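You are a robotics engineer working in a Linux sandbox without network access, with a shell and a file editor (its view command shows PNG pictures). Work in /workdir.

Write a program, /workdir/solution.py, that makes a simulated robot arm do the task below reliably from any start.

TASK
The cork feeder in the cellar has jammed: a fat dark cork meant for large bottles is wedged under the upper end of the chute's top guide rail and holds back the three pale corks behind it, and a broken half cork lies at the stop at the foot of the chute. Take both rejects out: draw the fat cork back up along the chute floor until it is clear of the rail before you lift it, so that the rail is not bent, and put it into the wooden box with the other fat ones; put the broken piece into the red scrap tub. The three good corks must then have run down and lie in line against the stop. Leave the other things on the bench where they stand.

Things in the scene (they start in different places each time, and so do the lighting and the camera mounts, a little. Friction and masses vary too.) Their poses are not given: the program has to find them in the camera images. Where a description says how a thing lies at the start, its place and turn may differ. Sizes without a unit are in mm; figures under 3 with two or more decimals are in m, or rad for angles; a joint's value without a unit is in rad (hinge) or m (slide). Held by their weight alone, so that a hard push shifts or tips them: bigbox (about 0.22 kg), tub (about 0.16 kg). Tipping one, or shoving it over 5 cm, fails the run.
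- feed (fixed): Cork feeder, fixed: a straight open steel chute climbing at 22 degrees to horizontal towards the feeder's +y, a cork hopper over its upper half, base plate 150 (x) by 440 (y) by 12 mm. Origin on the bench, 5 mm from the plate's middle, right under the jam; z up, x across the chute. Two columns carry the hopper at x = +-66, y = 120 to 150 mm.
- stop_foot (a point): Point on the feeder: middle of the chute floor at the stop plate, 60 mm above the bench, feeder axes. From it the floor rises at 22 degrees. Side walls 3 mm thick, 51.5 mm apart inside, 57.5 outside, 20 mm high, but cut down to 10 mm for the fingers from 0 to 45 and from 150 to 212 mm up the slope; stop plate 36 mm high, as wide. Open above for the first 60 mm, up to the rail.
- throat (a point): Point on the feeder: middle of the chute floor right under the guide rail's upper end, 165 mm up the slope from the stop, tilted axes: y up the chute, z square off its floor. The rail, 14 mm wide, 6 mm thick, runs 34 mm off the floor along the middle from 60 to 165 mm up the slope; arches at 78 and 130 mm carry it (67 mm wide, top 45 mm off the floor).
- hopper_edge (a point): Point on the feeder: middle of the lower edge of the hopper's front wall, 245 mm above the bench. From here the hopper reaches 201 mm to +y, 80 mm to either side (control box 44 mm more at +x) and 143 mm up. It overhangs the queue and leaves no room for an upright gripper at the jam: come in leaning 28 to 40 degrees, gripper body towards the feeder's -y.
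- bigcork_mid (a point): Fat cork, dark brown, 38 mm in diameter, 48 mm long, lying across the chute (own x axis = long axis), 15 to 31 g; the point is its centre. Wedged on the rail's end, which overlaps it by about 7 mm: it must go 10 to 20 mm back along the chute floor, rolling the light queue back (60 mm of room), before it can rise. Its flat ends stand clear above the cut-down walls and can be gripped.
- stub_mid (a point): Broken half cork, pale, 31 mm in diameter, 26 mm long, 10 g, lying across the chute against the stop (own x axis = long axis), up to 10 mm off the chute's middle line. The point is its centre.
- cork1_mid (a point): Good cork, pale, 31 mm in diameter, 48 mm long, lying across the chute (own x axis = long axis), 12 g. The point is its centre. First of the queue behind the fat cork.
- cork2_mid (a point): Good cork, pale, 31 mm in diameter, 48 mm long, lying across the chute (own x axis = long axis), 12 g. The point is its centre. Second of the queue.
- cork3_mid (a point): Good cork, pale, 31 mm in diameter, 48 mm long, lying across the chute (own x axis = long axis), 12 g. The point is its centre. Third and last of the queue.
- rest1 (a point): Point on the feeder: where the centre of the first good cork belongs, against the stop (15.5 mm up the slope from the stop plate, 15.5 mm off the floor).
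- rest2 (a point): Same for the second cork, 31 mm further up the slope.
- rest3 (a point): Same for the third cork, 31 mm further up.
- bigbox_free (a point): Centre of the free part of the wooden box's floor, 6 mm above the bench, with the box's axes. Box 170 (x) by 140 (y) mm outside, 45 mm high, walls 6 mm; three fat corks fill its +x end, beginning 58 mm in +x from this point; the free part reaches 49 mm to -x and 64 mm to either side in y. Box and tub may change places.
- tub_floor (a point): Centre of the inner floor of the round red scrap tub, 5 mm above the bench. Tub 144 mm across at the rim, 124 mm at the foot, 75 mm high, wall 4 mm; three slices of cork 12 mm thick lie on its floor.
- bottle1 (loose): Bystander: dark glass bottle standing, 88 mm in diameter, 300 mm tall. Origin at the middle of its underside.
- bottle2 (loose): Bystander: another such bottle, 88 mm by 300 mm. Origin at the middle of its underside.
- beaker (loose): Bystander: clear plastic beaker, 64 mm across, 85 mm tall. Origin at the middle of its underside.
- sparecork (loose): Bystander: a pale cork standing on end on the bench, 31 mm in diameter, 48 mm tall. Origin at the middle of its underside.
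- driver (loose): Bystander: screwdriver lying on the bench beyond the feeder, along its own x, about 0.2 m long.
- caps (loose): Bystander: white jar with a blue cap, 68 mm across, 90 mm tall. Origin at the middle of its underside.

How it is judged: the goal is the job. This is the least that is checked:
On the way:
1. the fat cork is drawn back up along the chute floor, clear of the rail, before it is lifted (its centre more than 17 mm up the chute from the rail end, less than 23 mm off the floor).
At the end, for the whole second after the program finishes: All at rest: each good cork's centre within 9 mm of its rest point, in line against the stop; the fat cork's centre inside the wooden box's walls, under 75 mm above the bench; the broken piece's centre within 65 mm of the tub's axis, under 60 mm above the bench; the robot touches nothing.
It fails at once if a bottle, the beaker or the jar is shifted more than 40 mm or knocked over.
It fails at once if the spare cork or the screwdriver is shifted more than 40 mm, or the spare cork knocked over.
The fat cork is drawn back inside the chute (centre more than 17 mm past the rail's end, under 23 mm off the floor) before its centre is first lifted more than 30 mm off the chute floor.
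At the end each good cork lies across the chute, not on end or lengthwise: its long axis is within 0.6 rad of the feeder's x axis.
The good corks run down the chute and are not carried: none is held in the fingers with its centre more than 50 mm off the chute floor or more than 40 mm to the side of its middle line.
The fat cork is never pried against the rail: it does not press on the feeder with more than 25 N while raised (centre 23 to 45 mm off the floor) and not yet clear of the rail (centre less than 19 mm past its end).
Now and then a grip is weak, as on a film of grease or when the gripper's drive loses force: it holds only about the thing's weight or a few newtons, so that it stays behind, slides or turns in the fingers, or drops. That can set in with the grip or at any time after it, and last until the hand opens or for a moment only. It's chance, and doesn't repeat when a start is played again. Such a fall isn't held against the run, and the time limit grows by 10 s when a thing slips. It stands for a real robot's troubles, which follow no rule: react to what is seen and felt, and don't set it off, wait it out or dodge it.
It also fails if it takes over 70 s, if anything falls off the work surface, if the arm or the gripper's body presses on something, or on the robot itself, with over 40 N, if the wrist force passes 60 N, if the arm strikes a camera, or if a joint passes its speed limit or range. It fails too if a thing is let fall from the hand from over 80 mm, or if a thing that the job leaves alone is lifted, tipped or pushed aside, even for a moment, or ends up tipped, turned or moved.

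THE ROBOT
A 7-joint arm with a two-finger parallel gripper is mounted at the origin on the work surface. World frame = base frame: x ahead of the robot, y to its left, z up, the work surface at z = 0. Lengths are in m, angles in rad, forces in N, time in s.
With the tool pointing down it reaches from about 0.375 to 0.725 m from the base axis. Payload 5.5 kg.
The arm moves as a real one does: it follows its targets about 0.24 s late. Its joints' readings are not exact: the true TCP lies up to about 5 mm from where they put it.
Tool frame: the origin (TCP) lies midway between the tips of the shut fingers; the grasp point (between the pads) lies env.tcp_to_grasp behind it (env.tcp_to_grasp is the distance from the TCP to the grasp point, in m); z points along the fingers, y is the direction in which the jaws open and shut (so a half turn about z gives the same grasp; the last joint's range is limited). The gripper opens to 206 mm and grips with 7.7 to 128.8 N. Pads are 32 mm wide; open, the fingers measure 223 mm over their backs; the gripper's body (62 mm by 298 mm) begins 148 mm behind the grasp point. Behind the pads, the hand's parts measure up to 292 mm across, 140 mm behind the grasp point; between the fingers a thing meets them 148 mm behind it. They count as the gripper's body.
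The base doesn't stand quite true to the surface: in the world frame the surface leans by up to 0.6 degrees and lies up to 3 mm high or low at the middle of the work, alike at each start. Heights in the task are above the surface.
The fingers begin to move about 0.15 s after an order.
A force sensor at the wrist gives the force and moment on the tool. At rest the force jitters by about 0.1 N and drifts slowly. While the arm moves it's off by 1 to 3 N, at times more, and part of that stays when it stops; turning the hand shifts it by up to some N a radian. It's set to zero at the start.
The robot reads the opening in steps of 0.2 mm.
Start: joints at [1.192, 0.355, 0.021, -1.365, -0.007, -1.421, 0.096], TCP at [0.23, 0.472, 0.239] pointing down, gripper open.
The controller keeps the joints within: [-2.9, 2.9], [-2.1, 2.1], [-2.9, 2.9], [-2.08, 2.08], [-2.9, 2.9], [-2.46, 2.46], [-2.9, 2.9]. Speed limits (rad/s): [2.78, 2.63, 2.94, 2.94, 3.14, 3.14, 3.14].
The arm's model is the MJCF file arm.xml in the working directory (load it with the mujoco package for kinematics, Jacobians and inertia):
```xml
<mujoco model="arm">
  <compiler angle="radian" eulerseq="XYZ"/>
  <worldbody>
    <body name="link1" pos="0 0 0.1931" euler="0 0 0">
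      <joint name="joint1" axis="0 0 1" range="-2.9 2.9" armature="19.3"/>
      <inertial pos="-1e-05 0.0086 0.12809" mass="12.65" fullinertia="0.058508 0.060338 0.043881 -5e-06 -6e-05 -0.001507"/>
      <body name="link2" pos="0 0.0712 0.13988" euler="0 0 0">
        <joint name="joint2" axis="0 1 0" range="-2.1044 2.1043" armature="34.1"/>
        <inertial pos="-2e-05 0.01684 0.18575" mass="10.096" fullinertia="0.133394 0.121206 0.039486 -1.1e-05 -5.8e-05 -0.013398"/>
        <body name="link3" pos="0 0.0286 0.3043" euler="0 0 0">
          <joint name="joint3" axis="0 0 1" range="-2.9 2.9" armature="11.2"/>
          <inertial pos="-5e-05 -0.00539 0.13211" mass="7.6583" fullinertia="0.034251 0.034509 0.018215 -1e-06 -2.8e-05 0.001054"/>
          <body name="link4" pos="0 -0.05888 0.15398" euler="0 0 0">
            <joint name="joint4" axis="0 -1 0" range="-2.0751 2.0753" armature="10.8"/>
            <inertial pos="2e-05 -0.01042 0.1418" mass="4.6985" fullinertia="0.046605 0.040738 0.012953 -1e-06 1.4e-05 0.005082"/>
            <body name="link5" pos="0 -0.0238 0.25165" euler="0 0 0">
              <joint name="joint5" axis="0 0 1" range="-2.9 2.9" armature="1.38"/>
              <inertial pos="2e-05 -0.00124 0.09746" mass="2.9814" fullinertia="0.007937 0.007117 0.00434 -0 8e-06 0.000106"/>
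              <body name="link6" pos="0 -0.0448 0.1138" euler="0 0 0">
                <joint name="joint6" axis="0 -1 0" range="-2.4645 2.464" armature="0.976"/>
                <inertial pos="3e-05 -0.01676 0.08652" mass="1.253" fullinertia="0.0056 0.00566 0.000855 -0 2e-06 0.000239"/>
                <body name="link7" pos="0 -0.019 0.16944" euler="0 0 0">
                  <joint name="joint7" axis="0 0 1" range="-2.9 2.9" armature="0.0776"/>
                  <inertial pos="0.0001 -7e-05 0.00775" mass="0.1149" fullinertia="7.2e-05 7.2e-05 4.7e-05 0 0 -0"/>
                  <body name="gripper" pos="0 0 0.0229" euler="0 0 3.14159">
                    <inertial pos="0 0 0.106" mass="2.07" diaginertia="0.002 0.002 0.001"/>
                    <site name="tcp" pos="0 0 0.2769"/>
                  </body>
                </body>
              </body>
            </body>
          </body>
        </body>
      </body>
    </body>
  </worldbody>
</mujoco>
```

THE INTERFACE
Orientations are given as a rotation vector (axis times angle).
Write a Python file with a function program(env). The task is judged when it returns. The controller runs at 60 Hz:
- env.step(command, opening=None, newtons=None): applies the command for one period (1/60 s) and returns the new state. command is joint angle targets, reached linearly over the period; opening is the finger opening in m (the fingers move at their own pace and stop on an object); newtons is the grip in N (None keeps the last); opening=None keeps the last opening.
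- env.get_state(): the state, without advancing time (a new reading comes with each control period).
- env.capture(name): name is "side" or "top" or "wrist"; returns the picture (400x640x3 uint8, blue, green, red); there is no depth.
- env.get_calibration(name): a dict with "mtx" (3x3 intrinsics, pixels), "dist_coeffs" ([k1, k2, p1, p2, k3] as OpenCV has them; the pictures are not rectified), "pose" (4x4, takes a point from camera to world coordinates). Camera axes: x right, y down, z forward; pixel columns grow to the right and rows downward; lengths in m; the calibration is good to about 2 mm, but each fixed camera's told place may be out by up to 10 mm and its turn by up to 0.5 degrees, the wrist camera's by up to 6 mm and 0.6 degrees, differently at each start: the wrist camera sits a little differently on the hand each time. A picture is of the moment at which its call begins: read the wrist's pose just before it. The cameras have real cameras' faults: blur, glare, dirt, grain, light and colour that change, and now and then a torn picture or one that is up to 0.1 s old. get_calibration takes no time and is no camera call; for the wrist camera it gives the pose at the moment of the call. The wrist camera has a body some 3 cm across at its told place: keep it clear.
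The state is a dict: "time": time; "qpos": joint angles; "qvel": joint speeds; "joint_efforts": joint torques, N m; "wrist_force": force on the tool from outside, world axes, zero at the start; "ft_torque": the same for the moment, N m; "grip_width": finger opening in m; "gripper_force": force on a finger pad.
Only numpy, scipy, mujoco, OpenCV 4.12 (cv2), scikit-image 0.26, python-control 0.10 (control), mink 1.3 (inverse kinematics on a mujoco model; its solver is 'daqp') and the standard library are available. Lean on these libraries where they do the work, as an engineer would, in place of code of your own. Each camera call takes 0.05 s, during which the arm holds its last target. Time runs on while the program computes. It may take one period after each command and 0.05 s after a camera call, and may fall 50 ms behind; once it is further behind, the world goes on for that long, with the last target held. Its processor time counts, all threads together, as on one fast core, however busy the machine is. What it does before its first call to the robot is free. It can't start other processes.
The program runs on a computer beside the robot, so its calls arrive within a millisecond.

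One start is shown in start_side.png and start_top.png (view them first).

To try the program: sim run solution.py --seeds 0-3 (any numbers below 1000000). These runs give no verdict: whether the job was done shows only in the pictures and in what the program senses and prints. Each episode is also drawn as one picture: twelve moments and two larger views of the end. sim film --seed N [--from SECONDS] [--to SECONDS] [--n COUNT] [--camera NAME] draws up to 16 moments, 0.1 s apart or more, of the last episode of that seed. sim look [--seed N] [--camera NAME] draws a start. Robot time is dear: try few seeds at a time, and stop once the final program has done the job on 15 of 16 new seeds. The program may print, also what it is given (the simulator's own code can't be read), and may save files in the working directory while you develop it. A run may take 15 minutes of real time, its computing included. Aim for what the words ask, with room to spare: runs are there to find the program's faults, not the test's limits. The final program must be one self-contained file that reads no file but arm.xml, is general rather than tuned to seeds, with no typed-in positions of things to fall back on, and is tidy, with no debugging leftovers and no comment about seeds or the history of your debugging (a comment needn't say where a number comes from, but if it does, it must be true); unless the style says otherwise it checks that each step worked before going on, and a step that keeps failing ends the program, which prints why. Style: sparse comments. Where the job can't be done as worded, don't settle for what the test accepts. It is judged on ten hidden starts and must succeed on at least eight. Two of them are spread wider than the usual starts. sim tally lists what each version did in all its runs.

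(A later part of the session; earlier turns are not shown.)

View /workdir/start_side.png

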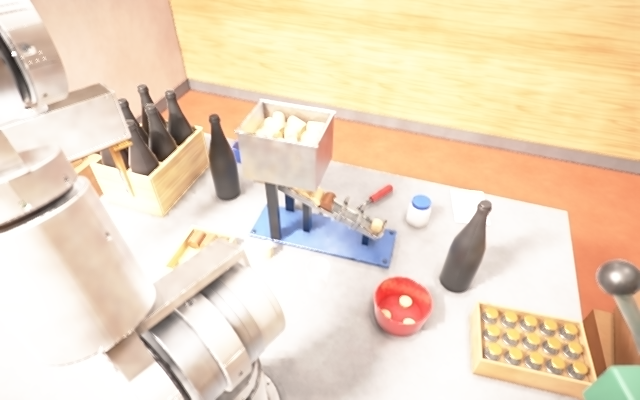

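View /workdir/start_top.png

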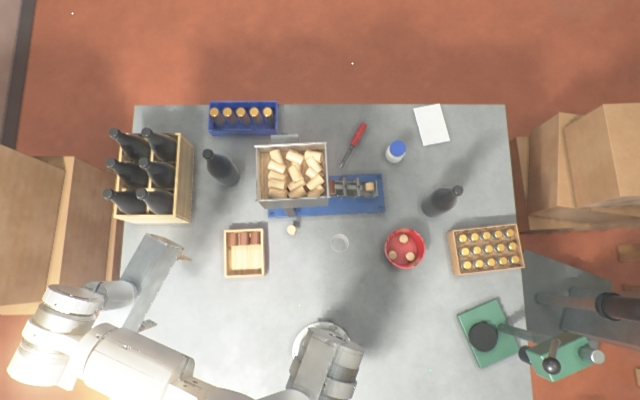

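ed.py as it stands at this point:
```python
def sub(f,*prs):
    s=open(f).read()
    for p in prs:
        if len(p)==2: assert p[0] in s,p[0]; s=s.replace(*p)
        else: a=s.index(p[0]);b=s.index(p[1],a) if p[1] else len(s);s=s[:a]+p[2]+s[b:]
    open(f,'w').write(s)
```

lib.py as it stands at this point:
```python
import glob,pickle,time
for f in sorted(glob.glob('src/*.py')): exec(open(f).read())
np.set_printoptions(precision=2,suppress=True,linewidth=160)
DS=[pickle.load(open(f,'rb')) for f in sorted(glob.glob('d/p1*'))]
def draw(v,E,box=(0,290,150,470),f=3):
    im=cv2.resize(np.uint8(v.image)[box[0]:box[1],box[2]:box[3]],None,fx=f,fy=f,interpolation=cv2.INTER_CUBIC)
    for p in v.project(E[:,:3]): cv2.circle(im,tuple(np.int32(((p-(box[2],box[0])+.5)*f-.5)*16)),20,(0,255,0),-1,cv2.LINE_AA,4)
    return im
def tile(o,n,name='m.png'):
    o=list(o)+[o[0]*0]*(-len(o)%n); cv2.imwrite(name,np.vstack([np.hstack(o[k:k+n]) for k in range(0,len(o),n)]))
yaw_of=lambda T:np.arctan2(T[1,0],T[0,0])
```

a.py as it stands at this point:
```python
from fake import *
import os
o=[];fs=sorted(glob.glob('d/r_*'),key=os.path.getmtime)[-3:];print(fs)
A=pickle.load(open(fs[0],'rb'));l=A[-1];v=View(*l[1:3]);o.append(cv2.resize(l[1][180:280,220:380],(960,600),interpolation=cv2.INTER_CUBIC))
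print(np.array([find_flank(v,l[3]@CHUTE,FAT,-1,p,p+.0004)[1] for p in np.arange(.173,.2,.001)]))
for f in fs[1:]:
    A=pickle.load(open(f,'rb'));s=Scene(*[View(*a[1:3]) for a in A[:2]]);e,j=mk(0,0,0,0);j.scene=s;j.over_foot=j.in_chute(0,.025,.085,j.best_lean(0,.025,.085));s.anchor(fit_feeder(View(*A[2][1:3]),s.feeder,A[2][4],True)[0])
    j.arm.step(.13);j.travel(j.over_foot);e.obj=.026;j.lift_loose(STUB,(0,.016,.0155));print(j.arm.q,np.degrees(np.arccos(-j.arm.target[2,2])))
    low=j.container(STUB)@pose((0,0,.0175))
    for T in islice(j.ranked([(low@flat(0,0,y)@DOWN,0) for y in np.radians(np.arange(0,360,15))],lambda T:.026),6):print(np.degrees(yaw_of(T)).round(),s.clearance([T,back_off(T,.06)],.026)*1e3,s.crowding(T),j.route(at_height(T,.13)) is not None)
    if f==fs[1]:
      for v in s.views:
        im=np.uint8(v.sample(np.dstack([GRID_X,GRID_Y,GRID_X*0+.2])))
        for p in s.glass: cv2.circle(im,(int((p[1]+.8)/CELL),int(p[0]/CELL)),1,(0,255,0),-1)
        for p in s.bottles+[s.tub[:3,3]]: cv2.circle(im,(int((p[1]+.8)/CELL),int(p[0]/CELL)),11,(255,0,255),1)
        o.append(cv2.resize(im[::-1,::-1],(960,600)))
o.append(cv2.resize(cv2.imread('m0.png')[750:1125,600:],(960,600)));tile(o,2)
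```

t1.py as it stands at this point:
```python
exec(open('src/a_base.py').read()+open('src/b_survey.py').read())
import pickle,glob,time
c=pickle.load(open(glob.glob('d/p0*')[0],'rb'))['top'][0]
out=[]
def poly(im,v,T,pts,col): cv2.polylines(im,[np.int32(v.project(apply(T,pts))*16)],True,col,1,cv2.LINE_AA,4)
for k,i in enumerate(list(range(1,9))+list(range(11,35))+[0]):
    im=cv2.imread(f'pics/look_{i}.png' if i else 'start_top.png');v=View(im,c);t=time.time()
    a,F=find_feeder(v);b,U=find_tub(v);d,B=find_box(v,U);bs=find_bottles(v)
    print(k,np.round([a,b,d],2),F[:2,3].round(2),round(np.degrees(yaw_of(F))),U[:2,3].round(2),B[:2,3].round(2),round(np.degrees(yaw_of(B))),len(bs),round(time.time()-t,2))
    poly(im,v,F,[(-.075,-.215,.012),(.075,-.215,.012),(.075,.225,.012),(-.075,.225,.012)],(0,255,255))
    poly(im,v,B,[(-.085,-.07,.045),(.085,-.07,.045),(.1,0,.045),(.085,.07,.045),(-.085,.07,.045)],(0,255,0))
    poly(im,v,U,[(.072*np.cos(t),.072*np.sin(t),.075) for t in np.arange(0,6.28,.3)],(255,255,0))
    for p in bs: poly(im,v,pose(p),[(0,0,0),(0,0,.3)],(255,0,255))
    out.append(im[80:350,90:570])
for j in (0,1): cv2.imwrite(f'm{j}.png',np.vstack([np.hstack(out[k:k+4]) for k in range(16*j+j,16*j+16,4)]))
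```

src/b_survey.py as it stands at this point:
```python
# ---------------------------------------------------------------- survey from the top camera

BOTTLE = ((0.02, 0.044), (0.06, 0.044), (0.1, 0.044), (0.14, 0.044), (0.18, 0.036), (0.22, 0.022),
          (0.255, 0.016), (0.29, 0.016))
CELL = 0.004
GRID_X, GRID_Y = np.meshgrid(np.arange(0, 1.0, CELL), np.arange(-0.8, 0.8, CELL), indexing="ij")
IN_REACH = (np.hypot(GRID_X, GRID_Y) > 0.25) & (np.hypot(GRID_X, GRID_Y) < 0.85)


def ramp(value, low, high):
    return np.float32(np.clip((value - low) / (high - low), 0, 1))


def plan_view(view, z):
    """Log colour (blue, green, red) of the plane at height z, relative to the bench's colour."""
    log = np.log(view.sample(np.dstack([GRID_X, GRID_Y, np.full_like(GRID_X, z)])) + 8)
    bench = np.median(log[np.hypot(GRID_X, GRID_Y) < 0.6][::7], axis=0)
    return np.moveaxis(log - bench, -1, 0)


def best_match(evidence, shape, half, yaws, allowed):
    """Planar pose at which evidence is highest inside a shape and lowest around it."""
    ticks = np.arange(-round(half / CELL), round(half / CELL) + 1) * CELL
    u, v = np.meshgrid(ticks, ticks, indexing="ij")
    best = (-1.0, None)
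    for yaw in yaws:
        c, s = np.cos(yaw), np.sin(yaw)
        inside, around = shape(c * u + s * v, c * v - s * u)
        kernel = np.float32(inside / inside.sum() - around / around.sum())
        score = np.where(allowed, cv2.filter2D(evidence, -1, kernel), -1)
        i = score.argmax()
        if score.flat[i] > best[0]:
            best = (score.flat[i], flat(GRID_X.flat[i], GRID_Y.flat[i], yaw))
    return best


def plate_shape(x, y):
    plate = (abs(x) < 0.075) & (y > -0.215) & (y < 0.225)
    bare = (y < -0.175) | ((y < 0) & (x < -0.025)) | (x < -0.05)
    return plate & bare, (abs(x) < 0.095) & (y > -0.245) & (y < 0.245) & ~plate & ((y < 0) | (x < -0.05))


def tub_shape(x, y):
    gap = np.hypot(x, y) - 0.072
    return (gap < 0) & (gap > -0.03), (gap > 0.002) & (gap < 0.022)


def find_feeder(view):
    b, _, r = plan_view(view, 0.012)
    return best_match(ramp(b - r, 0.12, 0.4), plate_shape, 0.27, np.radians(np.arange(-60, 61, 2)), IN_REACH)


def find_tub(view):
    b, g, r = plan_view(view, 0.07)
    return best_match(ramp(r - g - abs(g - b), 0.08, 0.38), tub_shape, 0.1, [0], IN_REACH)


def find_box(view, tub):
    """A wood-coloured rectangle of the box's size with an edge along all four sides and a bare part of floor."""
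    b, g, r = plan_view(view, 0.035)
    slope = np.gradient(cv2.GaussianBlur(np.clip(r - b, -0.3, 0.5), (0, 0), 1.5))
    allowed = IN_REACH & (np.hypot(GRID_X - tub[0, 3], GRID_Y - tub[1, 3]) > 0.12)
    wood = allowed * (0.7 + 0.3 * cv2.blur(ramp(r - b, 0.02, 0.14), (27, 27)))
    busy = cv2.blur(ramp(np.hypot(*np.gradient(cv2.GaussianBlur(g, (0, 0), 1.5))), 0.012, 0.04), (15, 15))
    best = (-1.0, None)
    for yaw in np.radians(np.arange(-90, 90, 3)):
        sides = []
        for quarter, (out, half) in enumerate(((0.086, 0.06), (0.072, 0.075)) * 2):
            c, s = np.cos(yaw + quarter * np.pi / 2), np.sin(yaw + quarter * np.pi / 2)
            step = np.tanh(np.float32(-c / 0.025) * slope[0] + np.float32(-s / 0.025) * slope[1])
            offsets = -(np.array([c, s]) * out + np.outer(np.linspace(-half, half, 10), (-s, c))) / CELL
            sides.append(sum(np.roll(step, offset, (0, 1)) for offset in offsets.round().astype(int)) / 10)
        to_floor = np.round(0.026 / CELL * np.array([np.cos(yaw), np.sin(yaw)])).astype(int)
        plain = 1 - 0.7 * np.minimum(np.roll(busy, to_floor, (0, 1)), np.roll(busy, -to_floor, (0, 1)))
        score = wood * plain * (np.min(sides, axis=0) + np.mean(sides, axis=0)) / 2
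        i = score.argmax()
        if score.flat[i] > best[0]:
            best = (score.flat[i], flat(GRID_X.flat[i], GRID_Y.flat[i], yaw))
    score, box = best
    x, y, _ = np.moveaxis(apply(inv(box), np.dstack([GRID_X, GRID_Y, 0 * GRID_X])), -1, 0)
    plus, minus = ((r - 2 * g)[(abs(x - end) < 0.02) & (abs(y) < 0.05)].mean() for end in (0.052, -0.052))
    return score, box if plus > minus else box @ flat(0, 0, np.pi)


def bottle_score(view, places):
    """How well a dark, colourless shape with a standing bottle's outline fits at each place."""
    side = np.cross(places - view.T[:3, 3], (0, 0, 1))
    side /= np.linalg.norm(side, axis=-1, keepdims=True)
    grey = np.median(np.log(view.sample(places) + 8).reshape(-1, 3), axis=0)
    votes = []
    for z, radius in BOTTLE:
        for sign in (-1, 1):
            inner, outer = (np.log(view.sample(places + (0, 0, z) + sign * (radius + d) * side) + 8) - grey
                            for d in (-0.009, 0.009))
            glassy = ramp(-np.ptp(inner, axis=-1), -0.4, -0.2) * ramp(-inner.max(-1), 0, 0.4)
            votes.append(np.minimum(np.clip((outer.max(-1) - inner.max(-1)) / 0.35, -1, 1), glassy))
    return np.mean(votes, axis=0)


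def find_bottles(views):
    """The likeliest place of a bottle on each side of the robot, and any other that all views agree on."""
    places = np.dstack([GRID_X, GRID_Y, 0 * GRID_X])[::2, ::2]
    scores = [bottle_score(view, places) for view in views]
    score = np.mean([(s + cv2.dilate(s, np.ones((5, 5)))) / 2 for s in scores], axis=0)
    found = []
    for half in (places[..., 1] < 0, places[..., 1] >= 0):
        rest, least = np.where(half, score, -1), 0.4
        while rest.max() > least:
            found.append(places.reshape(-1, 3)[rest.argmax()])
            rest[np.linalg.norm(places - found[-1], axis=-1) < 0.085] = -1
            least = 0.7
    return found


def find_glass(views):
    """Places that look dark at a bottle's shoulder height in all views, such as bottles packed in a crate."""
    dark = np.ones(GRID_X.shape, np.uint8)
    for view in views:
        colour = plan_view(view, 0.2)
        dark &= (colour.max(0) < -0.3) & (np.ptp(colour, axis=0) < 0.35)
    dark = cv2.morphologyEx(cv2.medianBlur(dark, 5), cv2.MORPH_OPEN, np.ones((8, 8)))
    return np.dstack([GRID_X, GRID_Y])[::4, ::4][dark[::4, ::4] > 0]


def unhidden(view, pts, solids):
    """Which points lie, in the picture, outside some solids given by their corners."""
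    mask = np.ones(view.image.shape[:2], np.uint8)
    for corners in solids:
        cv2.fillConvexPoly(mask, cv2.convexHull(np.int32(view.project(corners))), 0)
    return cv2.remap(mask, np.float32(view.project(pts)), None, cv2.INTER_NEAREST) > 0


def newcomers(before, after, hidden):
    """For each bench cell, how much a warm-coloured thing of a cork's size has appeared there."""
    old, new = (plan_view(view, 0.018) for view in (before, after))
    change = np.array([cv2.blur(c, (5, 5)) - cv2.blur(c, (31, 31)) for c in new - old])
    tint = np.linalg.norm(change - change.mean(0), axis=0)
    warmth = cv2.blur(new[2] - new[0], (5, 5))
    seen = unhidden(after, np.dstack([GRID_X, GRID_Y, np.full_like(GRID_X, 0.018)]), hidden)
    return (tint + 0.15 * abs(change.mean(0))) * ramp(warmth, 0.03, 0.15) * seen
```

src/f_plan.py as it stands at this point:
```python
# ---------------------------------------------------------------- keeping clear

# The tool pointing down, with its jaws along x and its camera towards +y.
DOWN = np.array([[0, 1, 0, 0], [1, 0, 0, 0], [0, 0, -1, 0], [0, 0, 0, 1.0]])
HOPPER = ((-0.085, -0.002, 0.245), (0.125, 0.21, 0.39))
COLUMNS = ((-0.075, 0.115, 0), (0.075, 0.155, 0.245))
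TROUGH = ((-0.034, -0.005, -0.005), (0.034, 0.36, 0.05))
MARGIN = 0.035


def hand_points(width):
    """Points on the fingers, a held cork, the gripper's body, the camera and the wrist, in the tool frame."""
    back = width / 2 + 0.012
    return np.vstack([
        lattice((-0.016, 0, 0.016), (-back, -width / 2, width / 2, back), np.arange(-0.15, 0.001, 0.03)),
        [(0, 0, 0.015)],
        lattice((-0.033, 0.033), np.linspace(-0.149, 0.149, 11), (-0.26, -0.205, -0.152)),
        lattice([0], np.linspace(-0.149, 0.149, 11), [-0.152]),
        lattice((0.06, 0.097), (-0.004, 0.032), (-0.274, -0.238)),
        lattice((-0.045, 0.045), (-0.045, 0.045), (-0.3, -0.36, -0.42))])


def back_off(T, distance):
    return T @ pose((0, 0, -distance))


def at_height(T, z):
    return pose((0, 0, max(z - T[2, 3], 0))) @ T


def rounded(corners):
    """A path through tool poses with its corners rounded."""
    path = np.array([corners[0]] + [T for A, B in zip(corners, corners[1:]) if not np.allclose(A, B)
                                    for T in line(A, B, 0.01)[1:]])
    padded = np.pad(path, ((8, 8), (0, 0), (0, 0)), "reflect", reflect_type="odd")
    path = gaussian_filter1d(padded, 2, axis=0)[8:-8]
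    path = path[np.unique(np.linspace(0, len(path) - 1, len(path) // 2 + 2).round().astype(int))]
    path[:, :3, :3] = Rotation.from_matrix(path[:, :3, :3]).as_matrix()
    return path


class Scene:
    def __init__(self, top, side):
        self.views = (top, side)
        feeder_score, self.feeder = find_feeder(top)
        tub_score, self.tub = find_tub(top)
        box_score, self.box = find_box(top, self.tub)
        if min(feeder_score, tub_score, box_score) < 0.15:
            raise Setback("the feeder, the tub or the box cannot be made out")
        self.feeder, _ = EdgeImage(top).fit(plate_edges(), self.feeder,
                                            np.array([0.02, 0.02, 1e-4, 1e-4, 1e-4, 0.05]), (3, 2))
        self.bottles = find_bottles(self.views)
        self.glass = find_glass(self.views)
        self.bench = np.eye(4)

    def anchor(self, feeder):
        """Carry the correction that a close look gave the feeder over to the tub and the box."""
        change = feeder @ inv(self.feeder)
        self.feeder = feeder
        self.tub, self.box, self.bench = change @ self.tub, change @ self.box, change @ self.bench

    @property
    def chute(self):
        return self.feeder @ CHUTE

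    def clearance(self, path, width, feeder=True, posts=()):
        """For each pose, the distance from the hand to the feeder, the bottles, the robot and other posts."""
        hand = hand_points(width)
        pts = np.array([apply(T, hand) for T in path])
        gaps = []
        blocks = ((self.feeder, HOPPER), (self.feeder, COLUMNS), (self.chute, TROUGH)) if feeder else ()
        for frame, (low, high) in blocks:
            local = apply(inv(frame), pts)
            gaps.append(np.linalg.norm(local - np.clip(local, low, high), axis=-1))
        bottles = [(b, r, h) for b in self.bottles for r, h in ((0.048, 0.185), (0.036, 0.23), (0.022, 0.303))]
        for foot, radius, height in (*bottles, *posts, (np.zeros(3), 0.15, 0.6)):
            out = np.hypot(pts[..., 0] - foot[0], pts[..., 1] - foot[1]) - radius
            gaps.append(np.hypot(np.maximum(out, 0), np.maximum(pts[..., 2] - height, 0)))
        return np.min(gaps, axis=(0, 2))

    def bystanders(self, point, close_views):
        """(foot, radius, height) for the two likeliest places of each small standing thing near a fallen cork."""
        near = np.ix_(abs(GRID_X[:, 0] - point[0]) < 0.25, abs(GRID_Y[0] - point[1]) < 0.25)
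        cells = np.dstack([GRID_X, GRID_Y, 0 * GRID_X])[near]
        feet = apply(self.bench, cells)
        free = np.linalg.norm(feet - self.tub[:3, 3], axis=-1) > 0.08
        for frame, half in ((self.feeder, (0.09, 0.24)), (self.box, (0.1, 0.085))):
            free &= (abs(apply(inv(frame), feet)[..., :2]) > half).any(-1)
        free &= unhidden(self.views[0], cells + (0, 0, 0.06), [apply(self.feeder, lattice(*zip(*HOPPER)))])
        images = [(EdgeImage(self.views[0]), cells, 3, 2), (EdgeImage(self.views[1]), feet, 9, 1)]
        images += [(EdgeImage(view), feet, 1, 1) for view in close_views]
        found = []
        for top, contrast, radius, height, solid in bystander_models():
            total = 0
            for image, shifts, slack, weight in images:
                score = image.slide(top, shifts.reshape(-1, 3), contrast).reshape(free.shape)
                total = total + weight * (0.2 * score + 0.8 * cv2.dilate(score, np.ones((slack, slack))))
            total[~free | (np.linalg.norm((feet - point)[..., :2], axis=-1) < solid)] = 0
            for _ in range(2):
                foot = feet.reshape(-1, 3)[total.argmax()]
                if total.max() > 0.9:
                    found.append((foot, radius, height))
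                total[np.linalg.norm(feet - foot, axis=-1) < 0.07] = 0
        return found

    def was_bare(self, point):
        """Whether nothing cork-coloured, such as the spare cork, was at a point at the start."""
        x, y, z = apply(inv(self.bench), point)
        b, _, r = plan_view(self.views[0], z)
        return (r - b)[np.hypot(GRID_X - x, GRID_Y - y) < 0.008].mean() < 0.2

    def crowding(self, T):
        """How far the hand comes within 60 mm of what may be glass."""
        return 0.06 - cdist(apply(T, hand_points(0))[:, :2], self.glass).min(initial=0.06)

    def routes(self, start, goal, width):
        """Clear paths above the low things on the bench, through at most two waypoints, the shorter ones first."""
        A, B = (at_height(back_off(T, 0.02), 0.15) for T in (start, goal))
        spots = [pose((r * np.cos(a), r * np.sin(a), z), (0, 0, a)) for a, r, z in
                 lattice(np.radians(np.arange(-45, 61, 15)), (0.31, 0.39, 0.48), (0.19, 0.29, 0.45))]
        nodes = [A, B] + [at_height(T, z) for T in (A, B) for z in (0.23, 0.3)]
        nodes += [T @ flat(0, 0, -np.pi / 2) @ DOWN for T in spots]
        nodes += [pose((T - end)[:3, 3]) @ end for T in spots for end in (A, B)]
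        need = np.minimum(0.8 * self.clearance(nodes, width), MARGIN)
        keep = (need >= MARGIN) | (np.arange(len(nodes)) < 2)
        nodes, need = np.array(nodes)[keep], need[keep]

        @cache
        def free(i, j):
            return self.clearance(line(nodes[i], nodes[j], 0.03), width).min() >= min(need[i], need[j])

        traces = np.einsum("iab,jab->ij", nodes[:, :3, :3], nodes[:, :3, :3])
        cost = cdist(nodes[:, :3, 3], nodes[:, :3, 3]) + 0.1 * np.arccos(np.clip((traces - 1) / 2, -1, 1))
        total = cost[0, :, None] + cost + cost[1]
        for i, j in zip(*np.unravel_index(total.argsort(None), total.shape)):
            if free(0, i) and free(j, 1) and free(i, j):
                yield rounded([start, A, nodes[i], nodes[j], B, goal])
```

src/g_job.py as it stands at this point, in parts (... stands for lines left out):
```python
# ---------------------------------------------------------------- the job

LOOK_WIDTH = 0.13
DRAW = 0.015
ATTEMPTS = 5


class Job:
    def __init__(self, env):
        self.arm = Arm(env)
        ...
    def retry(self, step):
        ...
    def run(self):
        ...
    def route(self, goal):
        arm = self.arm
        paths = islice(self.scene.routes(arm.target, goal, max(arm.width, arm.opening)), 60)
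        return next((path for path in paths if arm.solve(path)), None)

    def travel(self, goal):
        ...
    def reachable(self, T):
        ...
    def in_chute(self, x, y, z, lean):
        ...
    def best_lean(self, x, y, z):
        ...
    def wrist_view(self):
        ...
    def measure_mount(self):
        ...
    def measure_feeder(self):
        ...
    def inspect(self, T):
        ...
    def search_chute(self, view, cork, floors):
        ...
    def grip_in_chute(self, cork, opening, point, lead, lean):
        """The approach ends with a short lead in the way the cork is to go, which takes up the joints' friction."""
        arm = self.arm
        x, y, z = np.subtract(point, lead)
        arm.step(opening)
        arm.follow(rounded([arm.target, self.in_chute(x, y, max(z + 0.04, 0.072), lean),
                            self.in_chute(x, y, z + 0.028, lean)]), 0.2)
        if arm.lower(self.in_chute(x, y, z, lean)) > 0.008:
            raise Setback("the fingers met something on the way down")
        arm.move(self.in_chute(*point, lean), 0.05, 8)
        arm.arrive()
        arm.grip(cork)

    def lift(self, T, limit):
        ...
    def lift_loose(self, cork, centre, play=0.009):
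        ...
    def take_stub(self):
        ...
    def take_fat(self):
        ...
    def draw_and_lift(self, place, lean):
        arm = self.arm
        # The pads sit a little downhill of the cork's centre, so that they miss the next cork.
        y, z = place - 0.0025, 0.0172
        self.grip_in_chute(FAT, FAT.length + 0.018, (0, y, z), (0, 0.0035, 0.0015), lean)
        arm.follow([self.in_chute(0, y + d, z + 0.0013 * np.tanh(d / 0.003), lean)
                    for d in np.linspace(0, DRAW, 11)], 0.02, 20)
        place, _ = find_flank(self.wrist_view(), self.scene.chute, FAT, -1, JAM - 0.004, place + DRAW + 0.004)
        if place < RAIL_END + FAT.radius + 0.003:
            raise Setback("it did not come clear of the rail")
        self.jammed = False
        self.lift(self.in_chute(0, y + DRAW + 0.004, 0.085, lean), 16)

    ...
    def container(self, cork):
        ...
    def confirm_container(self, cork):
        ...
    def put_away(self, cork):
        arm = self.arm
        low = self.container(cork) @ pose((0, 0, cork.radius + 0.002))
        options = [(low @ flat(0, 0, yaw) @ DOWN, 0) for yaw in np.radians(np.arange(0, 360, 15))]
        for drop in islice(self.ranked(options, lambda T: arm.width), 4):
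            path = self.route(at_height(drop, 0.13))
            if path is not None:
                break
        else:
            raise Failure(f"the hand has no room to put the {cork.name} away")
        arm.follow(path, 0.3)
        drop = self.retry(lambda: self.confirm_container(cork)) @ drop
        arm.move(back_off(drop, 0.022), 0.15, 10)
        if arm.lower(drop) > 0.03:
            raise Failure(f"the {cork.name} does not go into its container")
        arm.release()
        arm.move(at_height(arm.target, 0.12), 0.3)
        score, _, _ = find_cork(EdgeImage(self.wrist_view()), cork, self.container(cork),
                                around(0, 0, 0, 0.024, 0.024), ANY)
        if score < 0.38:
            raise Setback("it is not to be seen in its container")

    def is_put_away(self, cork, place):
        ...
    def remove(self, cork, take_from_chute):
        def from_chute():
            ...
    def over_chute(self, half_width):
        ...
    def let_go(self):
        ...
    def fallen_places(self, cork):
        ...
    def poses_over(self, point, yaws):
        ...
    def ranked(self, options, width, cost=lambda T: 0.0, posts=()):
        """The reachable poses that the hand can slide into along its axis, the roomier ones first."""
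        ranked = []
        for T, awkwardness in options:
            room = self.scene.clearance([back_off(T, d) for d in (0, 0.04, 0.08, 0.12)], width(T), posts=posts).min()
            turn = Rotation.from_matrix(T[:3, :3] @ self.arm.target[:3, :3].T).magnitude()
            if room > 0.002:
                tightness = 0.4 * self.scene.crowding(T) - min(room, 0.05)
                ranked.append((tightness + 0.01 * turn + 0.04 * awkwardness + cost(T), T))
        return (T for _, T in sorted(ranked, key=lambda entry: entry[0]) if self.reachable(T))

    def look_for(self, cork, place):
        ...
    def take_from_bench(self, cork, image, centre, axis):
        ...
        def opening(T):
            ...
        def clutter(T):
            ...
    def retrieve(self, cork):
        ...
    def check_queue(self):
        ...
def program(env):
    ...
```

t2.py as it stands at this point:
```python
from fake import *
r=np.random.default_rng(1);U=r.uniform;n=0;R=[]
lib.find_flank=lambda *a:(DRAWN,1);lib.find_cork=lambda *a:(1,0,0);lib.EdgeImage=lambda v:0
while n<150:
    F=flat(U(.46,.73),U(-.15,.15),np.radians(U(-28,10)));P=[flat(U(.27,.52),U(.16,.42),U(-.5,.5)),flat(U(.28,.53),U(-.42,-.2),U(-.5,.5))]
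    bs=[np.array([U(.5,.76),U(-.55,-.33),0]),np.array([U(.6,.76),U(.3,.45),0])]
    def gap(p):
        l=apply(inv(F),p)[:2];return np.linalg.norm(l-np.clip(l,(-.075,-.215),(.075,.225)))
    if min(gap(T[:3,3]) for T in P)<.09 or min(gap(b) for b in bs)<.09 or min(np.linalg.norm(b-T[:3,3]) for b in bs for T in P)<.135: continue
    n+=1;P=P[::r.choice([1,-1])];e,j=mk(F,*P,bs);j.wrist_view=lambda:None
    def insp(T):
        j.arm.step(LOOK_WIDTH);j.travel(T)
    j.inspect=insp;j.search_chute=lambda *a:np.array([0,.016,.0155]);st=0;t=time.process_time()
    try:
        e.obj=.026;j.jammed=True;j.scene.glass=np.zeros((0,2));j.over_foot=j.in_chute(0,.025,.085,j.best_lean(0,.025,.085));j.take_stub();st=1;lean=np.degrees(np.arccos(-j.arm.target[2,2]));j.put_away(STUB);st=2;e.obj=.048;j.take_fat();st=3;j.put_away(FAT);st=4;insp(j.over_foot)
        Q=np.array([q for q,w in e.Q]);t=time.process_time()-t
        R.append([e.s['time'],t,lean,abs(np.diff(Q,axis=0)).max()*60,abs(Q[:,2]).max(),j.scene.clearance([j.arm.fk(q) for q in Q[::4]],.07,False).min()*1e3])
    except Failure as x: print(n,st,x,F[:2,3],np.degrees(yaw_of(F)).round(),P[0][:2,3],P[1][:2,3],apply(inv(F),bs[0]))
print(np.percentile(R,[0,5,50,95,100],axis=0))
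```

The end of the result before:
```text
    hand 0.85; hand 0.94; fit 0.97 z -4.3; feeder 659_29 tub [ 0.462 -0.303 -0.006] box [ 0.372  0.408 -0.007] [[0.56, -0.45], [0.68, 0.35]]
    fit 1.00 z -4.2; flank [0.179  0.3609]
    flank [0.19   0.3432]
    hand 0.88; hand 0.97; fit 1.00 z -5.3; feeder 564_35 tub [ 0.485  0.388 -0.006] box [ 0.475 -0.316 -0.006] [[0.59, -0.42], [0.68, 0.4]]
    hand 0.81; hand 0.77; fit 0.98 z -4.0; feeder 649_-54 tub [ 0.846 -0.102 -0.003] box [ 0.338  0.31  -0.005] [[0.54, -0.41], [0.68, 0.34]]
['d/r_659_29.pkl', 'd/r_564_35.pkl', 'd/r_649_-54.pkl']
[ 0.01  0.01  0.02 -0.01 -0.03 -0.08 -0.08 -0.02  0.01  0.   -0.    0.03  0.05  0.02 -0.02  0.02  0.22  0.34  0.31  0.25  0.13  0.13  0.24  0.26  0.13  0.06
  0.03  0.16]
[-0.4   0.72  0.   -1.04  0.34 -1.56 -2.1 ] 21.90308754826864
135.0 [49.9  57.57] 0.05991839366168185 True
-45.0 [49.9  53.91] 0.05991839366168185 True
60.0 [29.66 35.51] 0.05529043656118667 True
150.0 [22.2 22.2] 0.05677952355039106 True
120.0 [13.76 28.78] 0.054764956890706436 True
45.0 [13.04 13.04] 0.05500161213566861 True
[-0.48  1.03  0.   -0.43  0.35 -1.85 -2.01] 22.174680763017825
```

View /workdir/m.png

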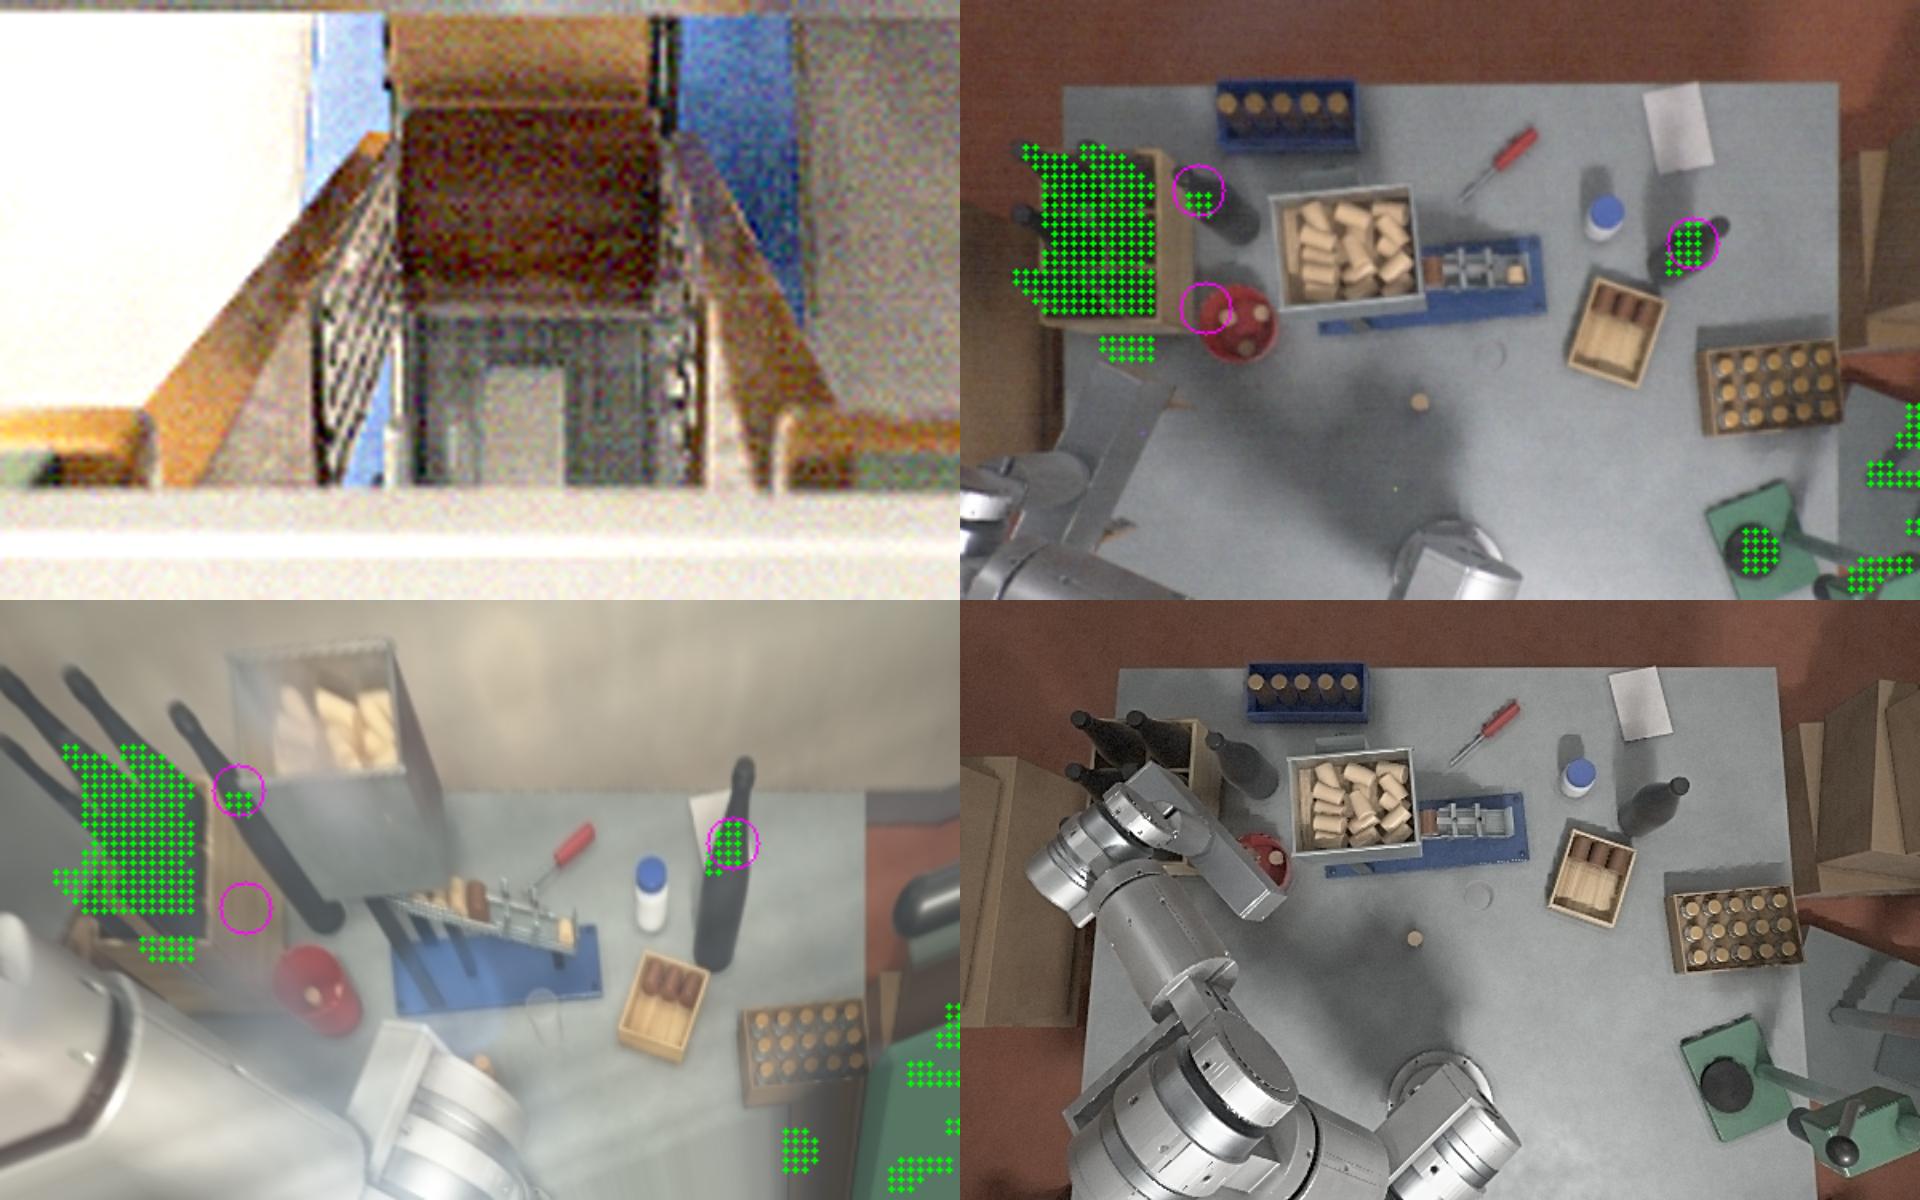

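```bash
cd /workdir; python - <<'E'
from ed import sub
sub('src/b_survey.py',
('"""Places that look dark at a bottle\'s shoulder height in all views, such as bottles packed in a crate."""','"""Each cell\'s distance from what looks dark at a bottle\'s shoulder in all views, such as a crate of bottles."""'),
("    return np.dstack([GRID_X, GRID_Y])[::4, ::4][dark[::4, ::4] > 0]","    return CELL * cv2.distanceTransform(1 - dark, cv2.DIST_L2, 5)"),
("def tub_shape","def find_feeder",""),
("def find_tub","def find_box",'''def find_tub(views):
    """A disc of the tub's size that is redder than its surroundings on all sides, best in all views."""
    turns = np.linspace(0, 2 * np.pi, 24, endpoint=False)
    scores = []
    for view in views:
        b, g, r = plan_view(view, 0.073)
        red = cv2.blur(r - g - 0.7 * abs(g - b), (3, 3))
        steps = []
        for out in np.c_[np.cos(turns), np.sin(turns)] / CELL:
            inner, outer = (np.roll(red, np.round(-radius * out).astype(int), (0, 1)) for radius in (0.063, 0.083))
            steps.append(np.tanh((inner - outer) / 0.25))
        sectors = np.reshape(steps, (6, 4, *red.shape)).mean(1)
        scores.append((sectors.min(0) + 2 * sectors.mean(0)) / 3)
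    score = IN_REACH * (scores[0] + 0.7 * np.maximum(cv2.dilate(scores[1], np.ones((15, 15))), 0))
    return score.max(), flat(GRID_X.flat[score.argmax()], GRID_Y.flat[score.argmax()])


'''),
("def best_match","def plate_shape",""),
("def find_feeder","def find_tub",'''def find_feeder(view):
    """The pose at which the bare parts of the base plate are blue and its surroundings are not."""
    b, _, r = plan_view(view, 0.012)
    blue = ramp(b - r, 0.12, 0.4)
    ticks = np.arange(-68, 69) * CELL
    u, v = np.meshgrid(ticks, ticks, indexing="ij")
    best = (-1.0, None)
    for yaw in np.radians(np.arange(-60, 61, 2)):
        c, s = np.cos(yaw), np.sin(yaw)
        inside, outside = plate_shape(c * u + s * v, c * v - s * u)
        score = IN_REACH * cv2.filter2D(blue, -1, np.float32(inside / inside.sum() - outside / outside.sum()))
        i = score.argmax()
        if score.flat[i] > best[0]:
            best = (score.flat[i], flat(GRID_X.flat[i], GRID_Y.flat[i], yaw))
    return best


'''))
sub('src/f_plan.py',("find_tub(top)","find_tub(self.views)"),
("    def crowding","    def routes",'''    def glass_gap(self, path):
        """For each pose, the distance from the hand to what may be glass; shadows can pass for it."""
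        hand = hand_points(0.05)
        x, y, z = np.moveaxis([apply(T, hand) for T in path], -1, 0)
        out = cv2.remap(self.glass, np.float32((y - GRID_Y[0, 0]) / CELL), np.float32(x / CELL), cv2.INTER_LINEAR,
                        borderMode=cv2.BORDER_REPLICATE)
        return np.hypot(out, np.maximum(z - 0.32, 0)).min(1)

'''),("def routes(self, start, goal, width):","def routes(self, start, goal, width, glass_margin):"),
("        keep = (need","        traces",'''        glass_need = np.minimum(0.8 * self.glass_gap(nodes), glass_margin)
        keep = ((need >= MARGIN) & (glass_need >= glass_margin)) | (np.arange(len(nodes)) < 2)
        nodes, need, glass_need = np.array(nodes)[keep], need[keep], glass_need[keep]

        @cache
        def free(i, j):
            path = line(nodes[i], nodes[j], 0.03)
            return (self.clearance(path, width).min() >= need[[i, j]].min()
                    and self.glass_gap(path).min() >= glass_need[[i, j]].min())

'''))
sub('src/g_job.py',
("        paths = islice(self.scene.routes(arm.target, goal, max(arm.width, arm.opening)), 60)\n","""        paths = (path for margin in (0.02, 0)
                 for path in islice(self.scene.routes(arm.target, goal, max(arm.width, arm.opening), margin), 60))
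"""),
("            room = self.scene","        return (T for",'''            way = [back_off(T, d) for d in (0, 0.04, 0.08, 0.12)]
            room, glass = self.scene.clearance(way, width(T), posts=posts).min(), self.scene.glass_gap(way).min()
            turn = Rotation.from_matrix(T[:3, :3] @ self.arm.target[:3, :3].T).magnitude()
            if room > 0.002:
                tightness = np.interp([room, glass], (0, 0.02, 0.05), (0.2, 0.03, 0)) @ (1, 0.6)
                ranked.append((tightness + 0.01 * turn + 0.04 * awkwardness + cost(T), T))
'''),
("        low = self.container(cork) @","        for drop in",'''        floor = self.container(cork)
        inward = np.arctan2(-floor[1, 3], -floor[0, 3])
        options = []
        for lean, side in np.radians([(0, 0), (10, 0), (18, 0), (15, 50), (15, -50)]):
            tilted = pose(rotvec=lean * np.array([-np.sin(inward + side), np.cos(inward + side), 0])) @ floor
            tilted[:3, 3] = apply(floor, (0, 0, cork.radius + 0.002 + 0.02 * lean))
            options += [(tilted @ flat(0, 0, yaw) @ DOWN, lean) for yaw in np.radians(np.arange(0, 360, 15))]
'''),("self.route(at_height(drop, 0.13))","self.route(back_off(drop, 0.11))"),("arm.move(at_height(arm.target, 0.12), 0.3)","arm.move(back_off(drop, 0.1), 0.3)"),
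("        place, _ = find_flank(self.wrist_view()","        arm.arrive()\n        place, _ = find_flank(self.wrist_view()"),("DRAW = 0.015","DRAW = 0.016"),("y + DRAW + 0.004","y + DRAW + 0.003"))
s=open('t2.py').read()
s=s.replace("j.scene.glass=np.zeros((0,2));","j.scene.glass=GL;j.stub_at_stop=True;j.confirm_container=lambda c:np.eye(4);").replace("r=np.random","GL=np.float32(np.min([np.hypot(GRID_X-x,GRID_Y-y)-.044 for x in(.53,.63,.73) for y in(.56,.66)],axis=0).clip(0))\nr=np.random",1).replace(".min()*1e3])",".min()*1e3,j.scene.glass_gap([j.arm.fk(q) for q in Q[::4]]).min()*1e3])").replace("U(.27,.52),U(.16,.42)","U(.27,.54),U(.16,.43)")
open('t2.py','w').write(s)
E
python t2.py | tail &
cat > a.py <<'E'
from lib import *
rng=np.random.default_rng(0);Y,X=np.mgrid[:400,:640];S=[];bad=0;o=[]
for f in sorted(glob.glob('d/r_*')):
    A=pickle.load(open(f,'rb'));V=[View(*a[1:3]) for a in A[:2]];s,U=find_tub(V);S.append(s)
    u,v=np.int32(V[0].project(U[:3,3]));o.append(draw(V[0],moved(U,tub_rim()[::5]),(v-40,v+40,u-40,u+40),2))
    if '649_-54' in f:print(s,U[:3,3]);big=np.hstack([A[0][1],A[1][1],A[2][1]])
    for k in range(4):
        J=V[0].image*.6+50;p=V[0].project(U[:3,3])+rng.uniform(-35,35,2)
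        J+=cv2.GaussianBlur(np.float32(np.hypot(X-p[0],Y-p[1])<rng.uniform(15,45)),(0,0),2)[...,None]*rng.uniform(0,40,3)
        s2,U2=find_tub([View(J.clip(0,255),A[0][2]),V[1]])
        if abs(U2-U).max()>.012 or s2<.15:print('bad',s2,abs(U2-U).max())
print(np.percentile(S,[0,50]),len(S));tile(o,12);cv2.imwrite('m.png',np.vstack([big,cv2.imread('m.png')]))
E
python a.py; wait
```

View /workdir/m.png

```text
1.01106 [ 0.45 -0.19  0.  ]
[1.01 1.48] 35
Traceback (most recent call last):
  File "/workdir/t2.py", line 16, in <module>
    e.obj=.026;j.jammed=True;j.scene.glass=GL;j.stub_at_stop=True;j.confirm_container=lambda c:np.eye(4);j.over_foot=j.in_chute(0,.025,.085,j.best_lean(0,.025,.085));j.take_stub();st=1;lean=np.degrees(np.arccos(-j.arm.target[2,2]));j.put_away(STUB);st=2;e.obj=.048;j.take_fat();st=3;j.put_away(FAT);st=4;insp(j.over_foot)
                                                                                                                                                                                                                                                                         ~~~~~~~~~~^^
  File "<string>", line 174, in take_fat
  File "/workdir/t2.py", line 4, in <lambda>
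    lib.find_flank=lambda *a:(DRAWN,1);lib.find_cork=lambda *a:(1,0,0);lib.EdgeImage=lambda v:0
                              ^^^^^
NameError: name 'DRAWN' is not defined. Did you mean: 'DRAW'?
```

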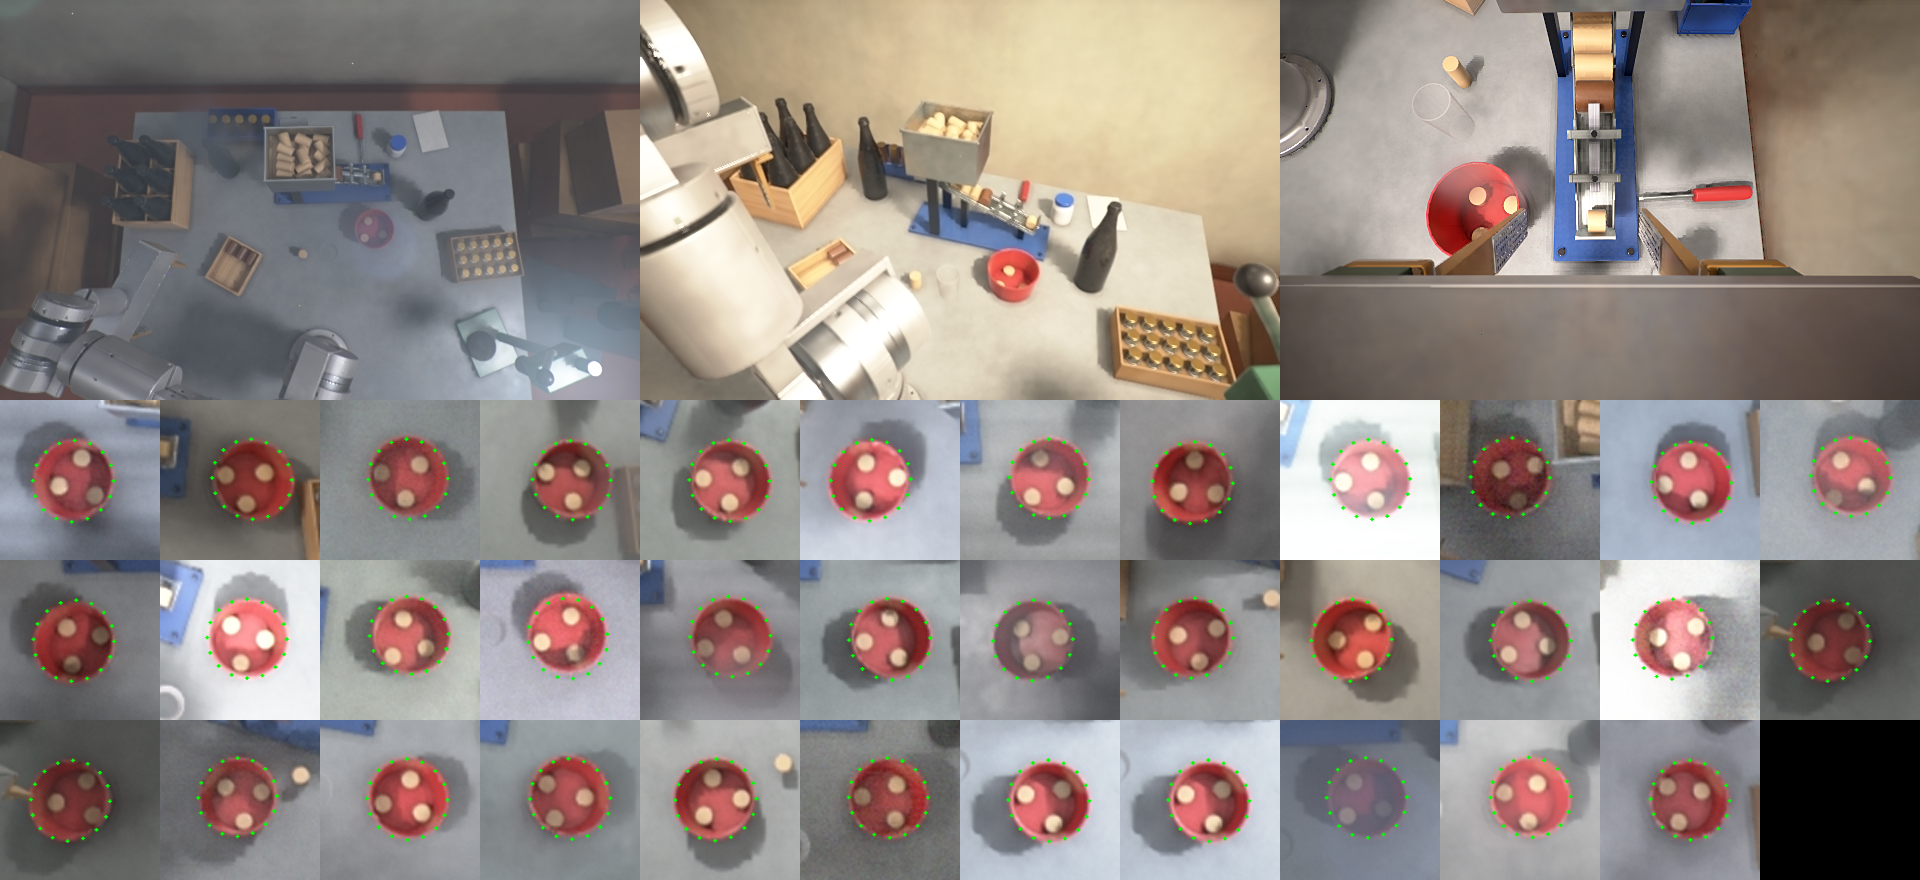

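```bash
cd /workdir; python - <<'E'
from ed import sub
sub('src/b_survey.py',("def find_feeder(view)","def find_feeder(views)"),
("    b, _, r = plan_view(view, 0.012)\n    blue = ramp(b - r, 0.12, 0.4)\n","    blues = [ramp(b - r, 0.04, 0.35) for b, _, r in (plan_view(view, 0.012) for view in views)]\n"),
("np.arange(-60, 61, 2)","np.arange(-60, 61, 2.5)"),
("        score = IN_REACH * cv2.filter2D","        i = score",'''        kernel = np.float32(inside / inside.sum() - outside / outside.sum())
        score = both(*(cv2.filter2D(blue, -1, kernel) for blue in blues))
'''),("    score = IN_REACH * (scores[0] + 0.7 * np.maximum(cv2.dilate(scores[1], np.ones((15, 15))), 0))","    score = both(*scores)"),
("def plate_shape",'''def both(top, side):
    """The top camera's score, backed by the side camera's with slack for their calibrations."""
    return IN_REACH * (top + 0.7 * np.maximum(cv2.dilate(side, np.ones((15, 15))), 0))


def plate_shape'''))
sub('src/f_plan.py',("find_feeder(top)","find_feeder(self.views)"))
E
sed -i 's/DRAWN/.192/' t2.py; python t2.py | tail -15 &
cat > a.py <<'E'
from lib import *
rng=np.random.default_rng(0);Y,X=np.mgrid[:400,:640];S=[]
for f in sorted(glob.glob('d/r_*')):
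    A=pickle.load(open(f,'rb'));V=[View(*a[1:3]) for a in A[:2]];t=time.process_time();s,U=find_feeder(V);E=inv([a for a in A if a[0]=='wrist'][-1][3])@U;S.append([s,*E[:2,3]*1e3,np.degrees(yaw_of(E)),time.process_time()-t])
    for k in range(4):
        J=V[0].image*.6+50;p=V[0].project(U[:3,3])+rng.uniform(-45,45,2)
        J+=cv2.GaussianBlur(np.float32(np.hypot(X-p[0],Y-p[1])<rng.uniform(15,45)),(0,0),2)[...,None]*rng.uniform(0,40,3)
        s2,U2=find_feeder([View(J.clip(0,255),A[0][2]),V[1]])
        if abs(U2-U)[:3,3].max()>.015 or s2<.15 or abs(U2-U).max()>.06:print('bad',s2,(U2-U)[:3,3]*1e3,abs(U2-U).max())
print(np.percentile(S,[0,50,100],axis=0),len(S))
E
python a.py; wait
```

```text
[[  1.23 -20.2  -18.12  -1.01   0.38]
 [  1.35  -8.08  -3.74   0.2    0.43]
 [  1.43   2.94  14.7    1.63   0.49]] 35
34 2 there is no clear way to [ 0.69 -0.16  0.19] [ 0.69 -0.13] -0.0 [ 0.32 -0.24] [0.29 0.3 ] [-0.07 -0.37  0.  ]
46 2 there is no clear way to [0.73 0.   0.19] [0.73 0.03] 7.0 [0.43 0.38] [ 0.38 -0.35] [-0.19 -0.39  0.  ]
77 0 the hand has no room at the chute [ 0.72 -0.13] 1.0 [0.29 0.2 ] [ 0.49 -0.28] [ 0.03 -0.39  0.  ]
92 0 the hand has no room at the chute [ 0.72 -0.05] 8.0 [ 0.51 -0.37] [0.37 0.16] [-0.06 -0.43  0.  ]
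102 2 there is no clear way to [ 0.71 -0.1   0.19] [ 0.71 -0.07] 5.0 [0.32 0.4 ] [ 0.29 -0.2 ] [-0.23 -0.28  0.  ]
146 2 there is no clear way to [ 0.68 -0.13  0.19] [ 0.68 -0.1 ] 9.0 [ 0.33 -0.36] [0.28 0.16] [ 0.01 -0.36  0.  ]
[[ 35.45   0.38   0.     1.04   0.02  15.96  49.6 ]
 [ 36.18   0.42  15.     1.14   0.02  24.11  59.79]
 [ 37.67   0.65  22.     1.31   0.02  42.2  151.2 ]
 [ 39.83   1.43  22.     1.81   0.52  75.9  167.15]
 [ 41.95   2.4   22.     1.92   0.9  104.39 167.15]]
```

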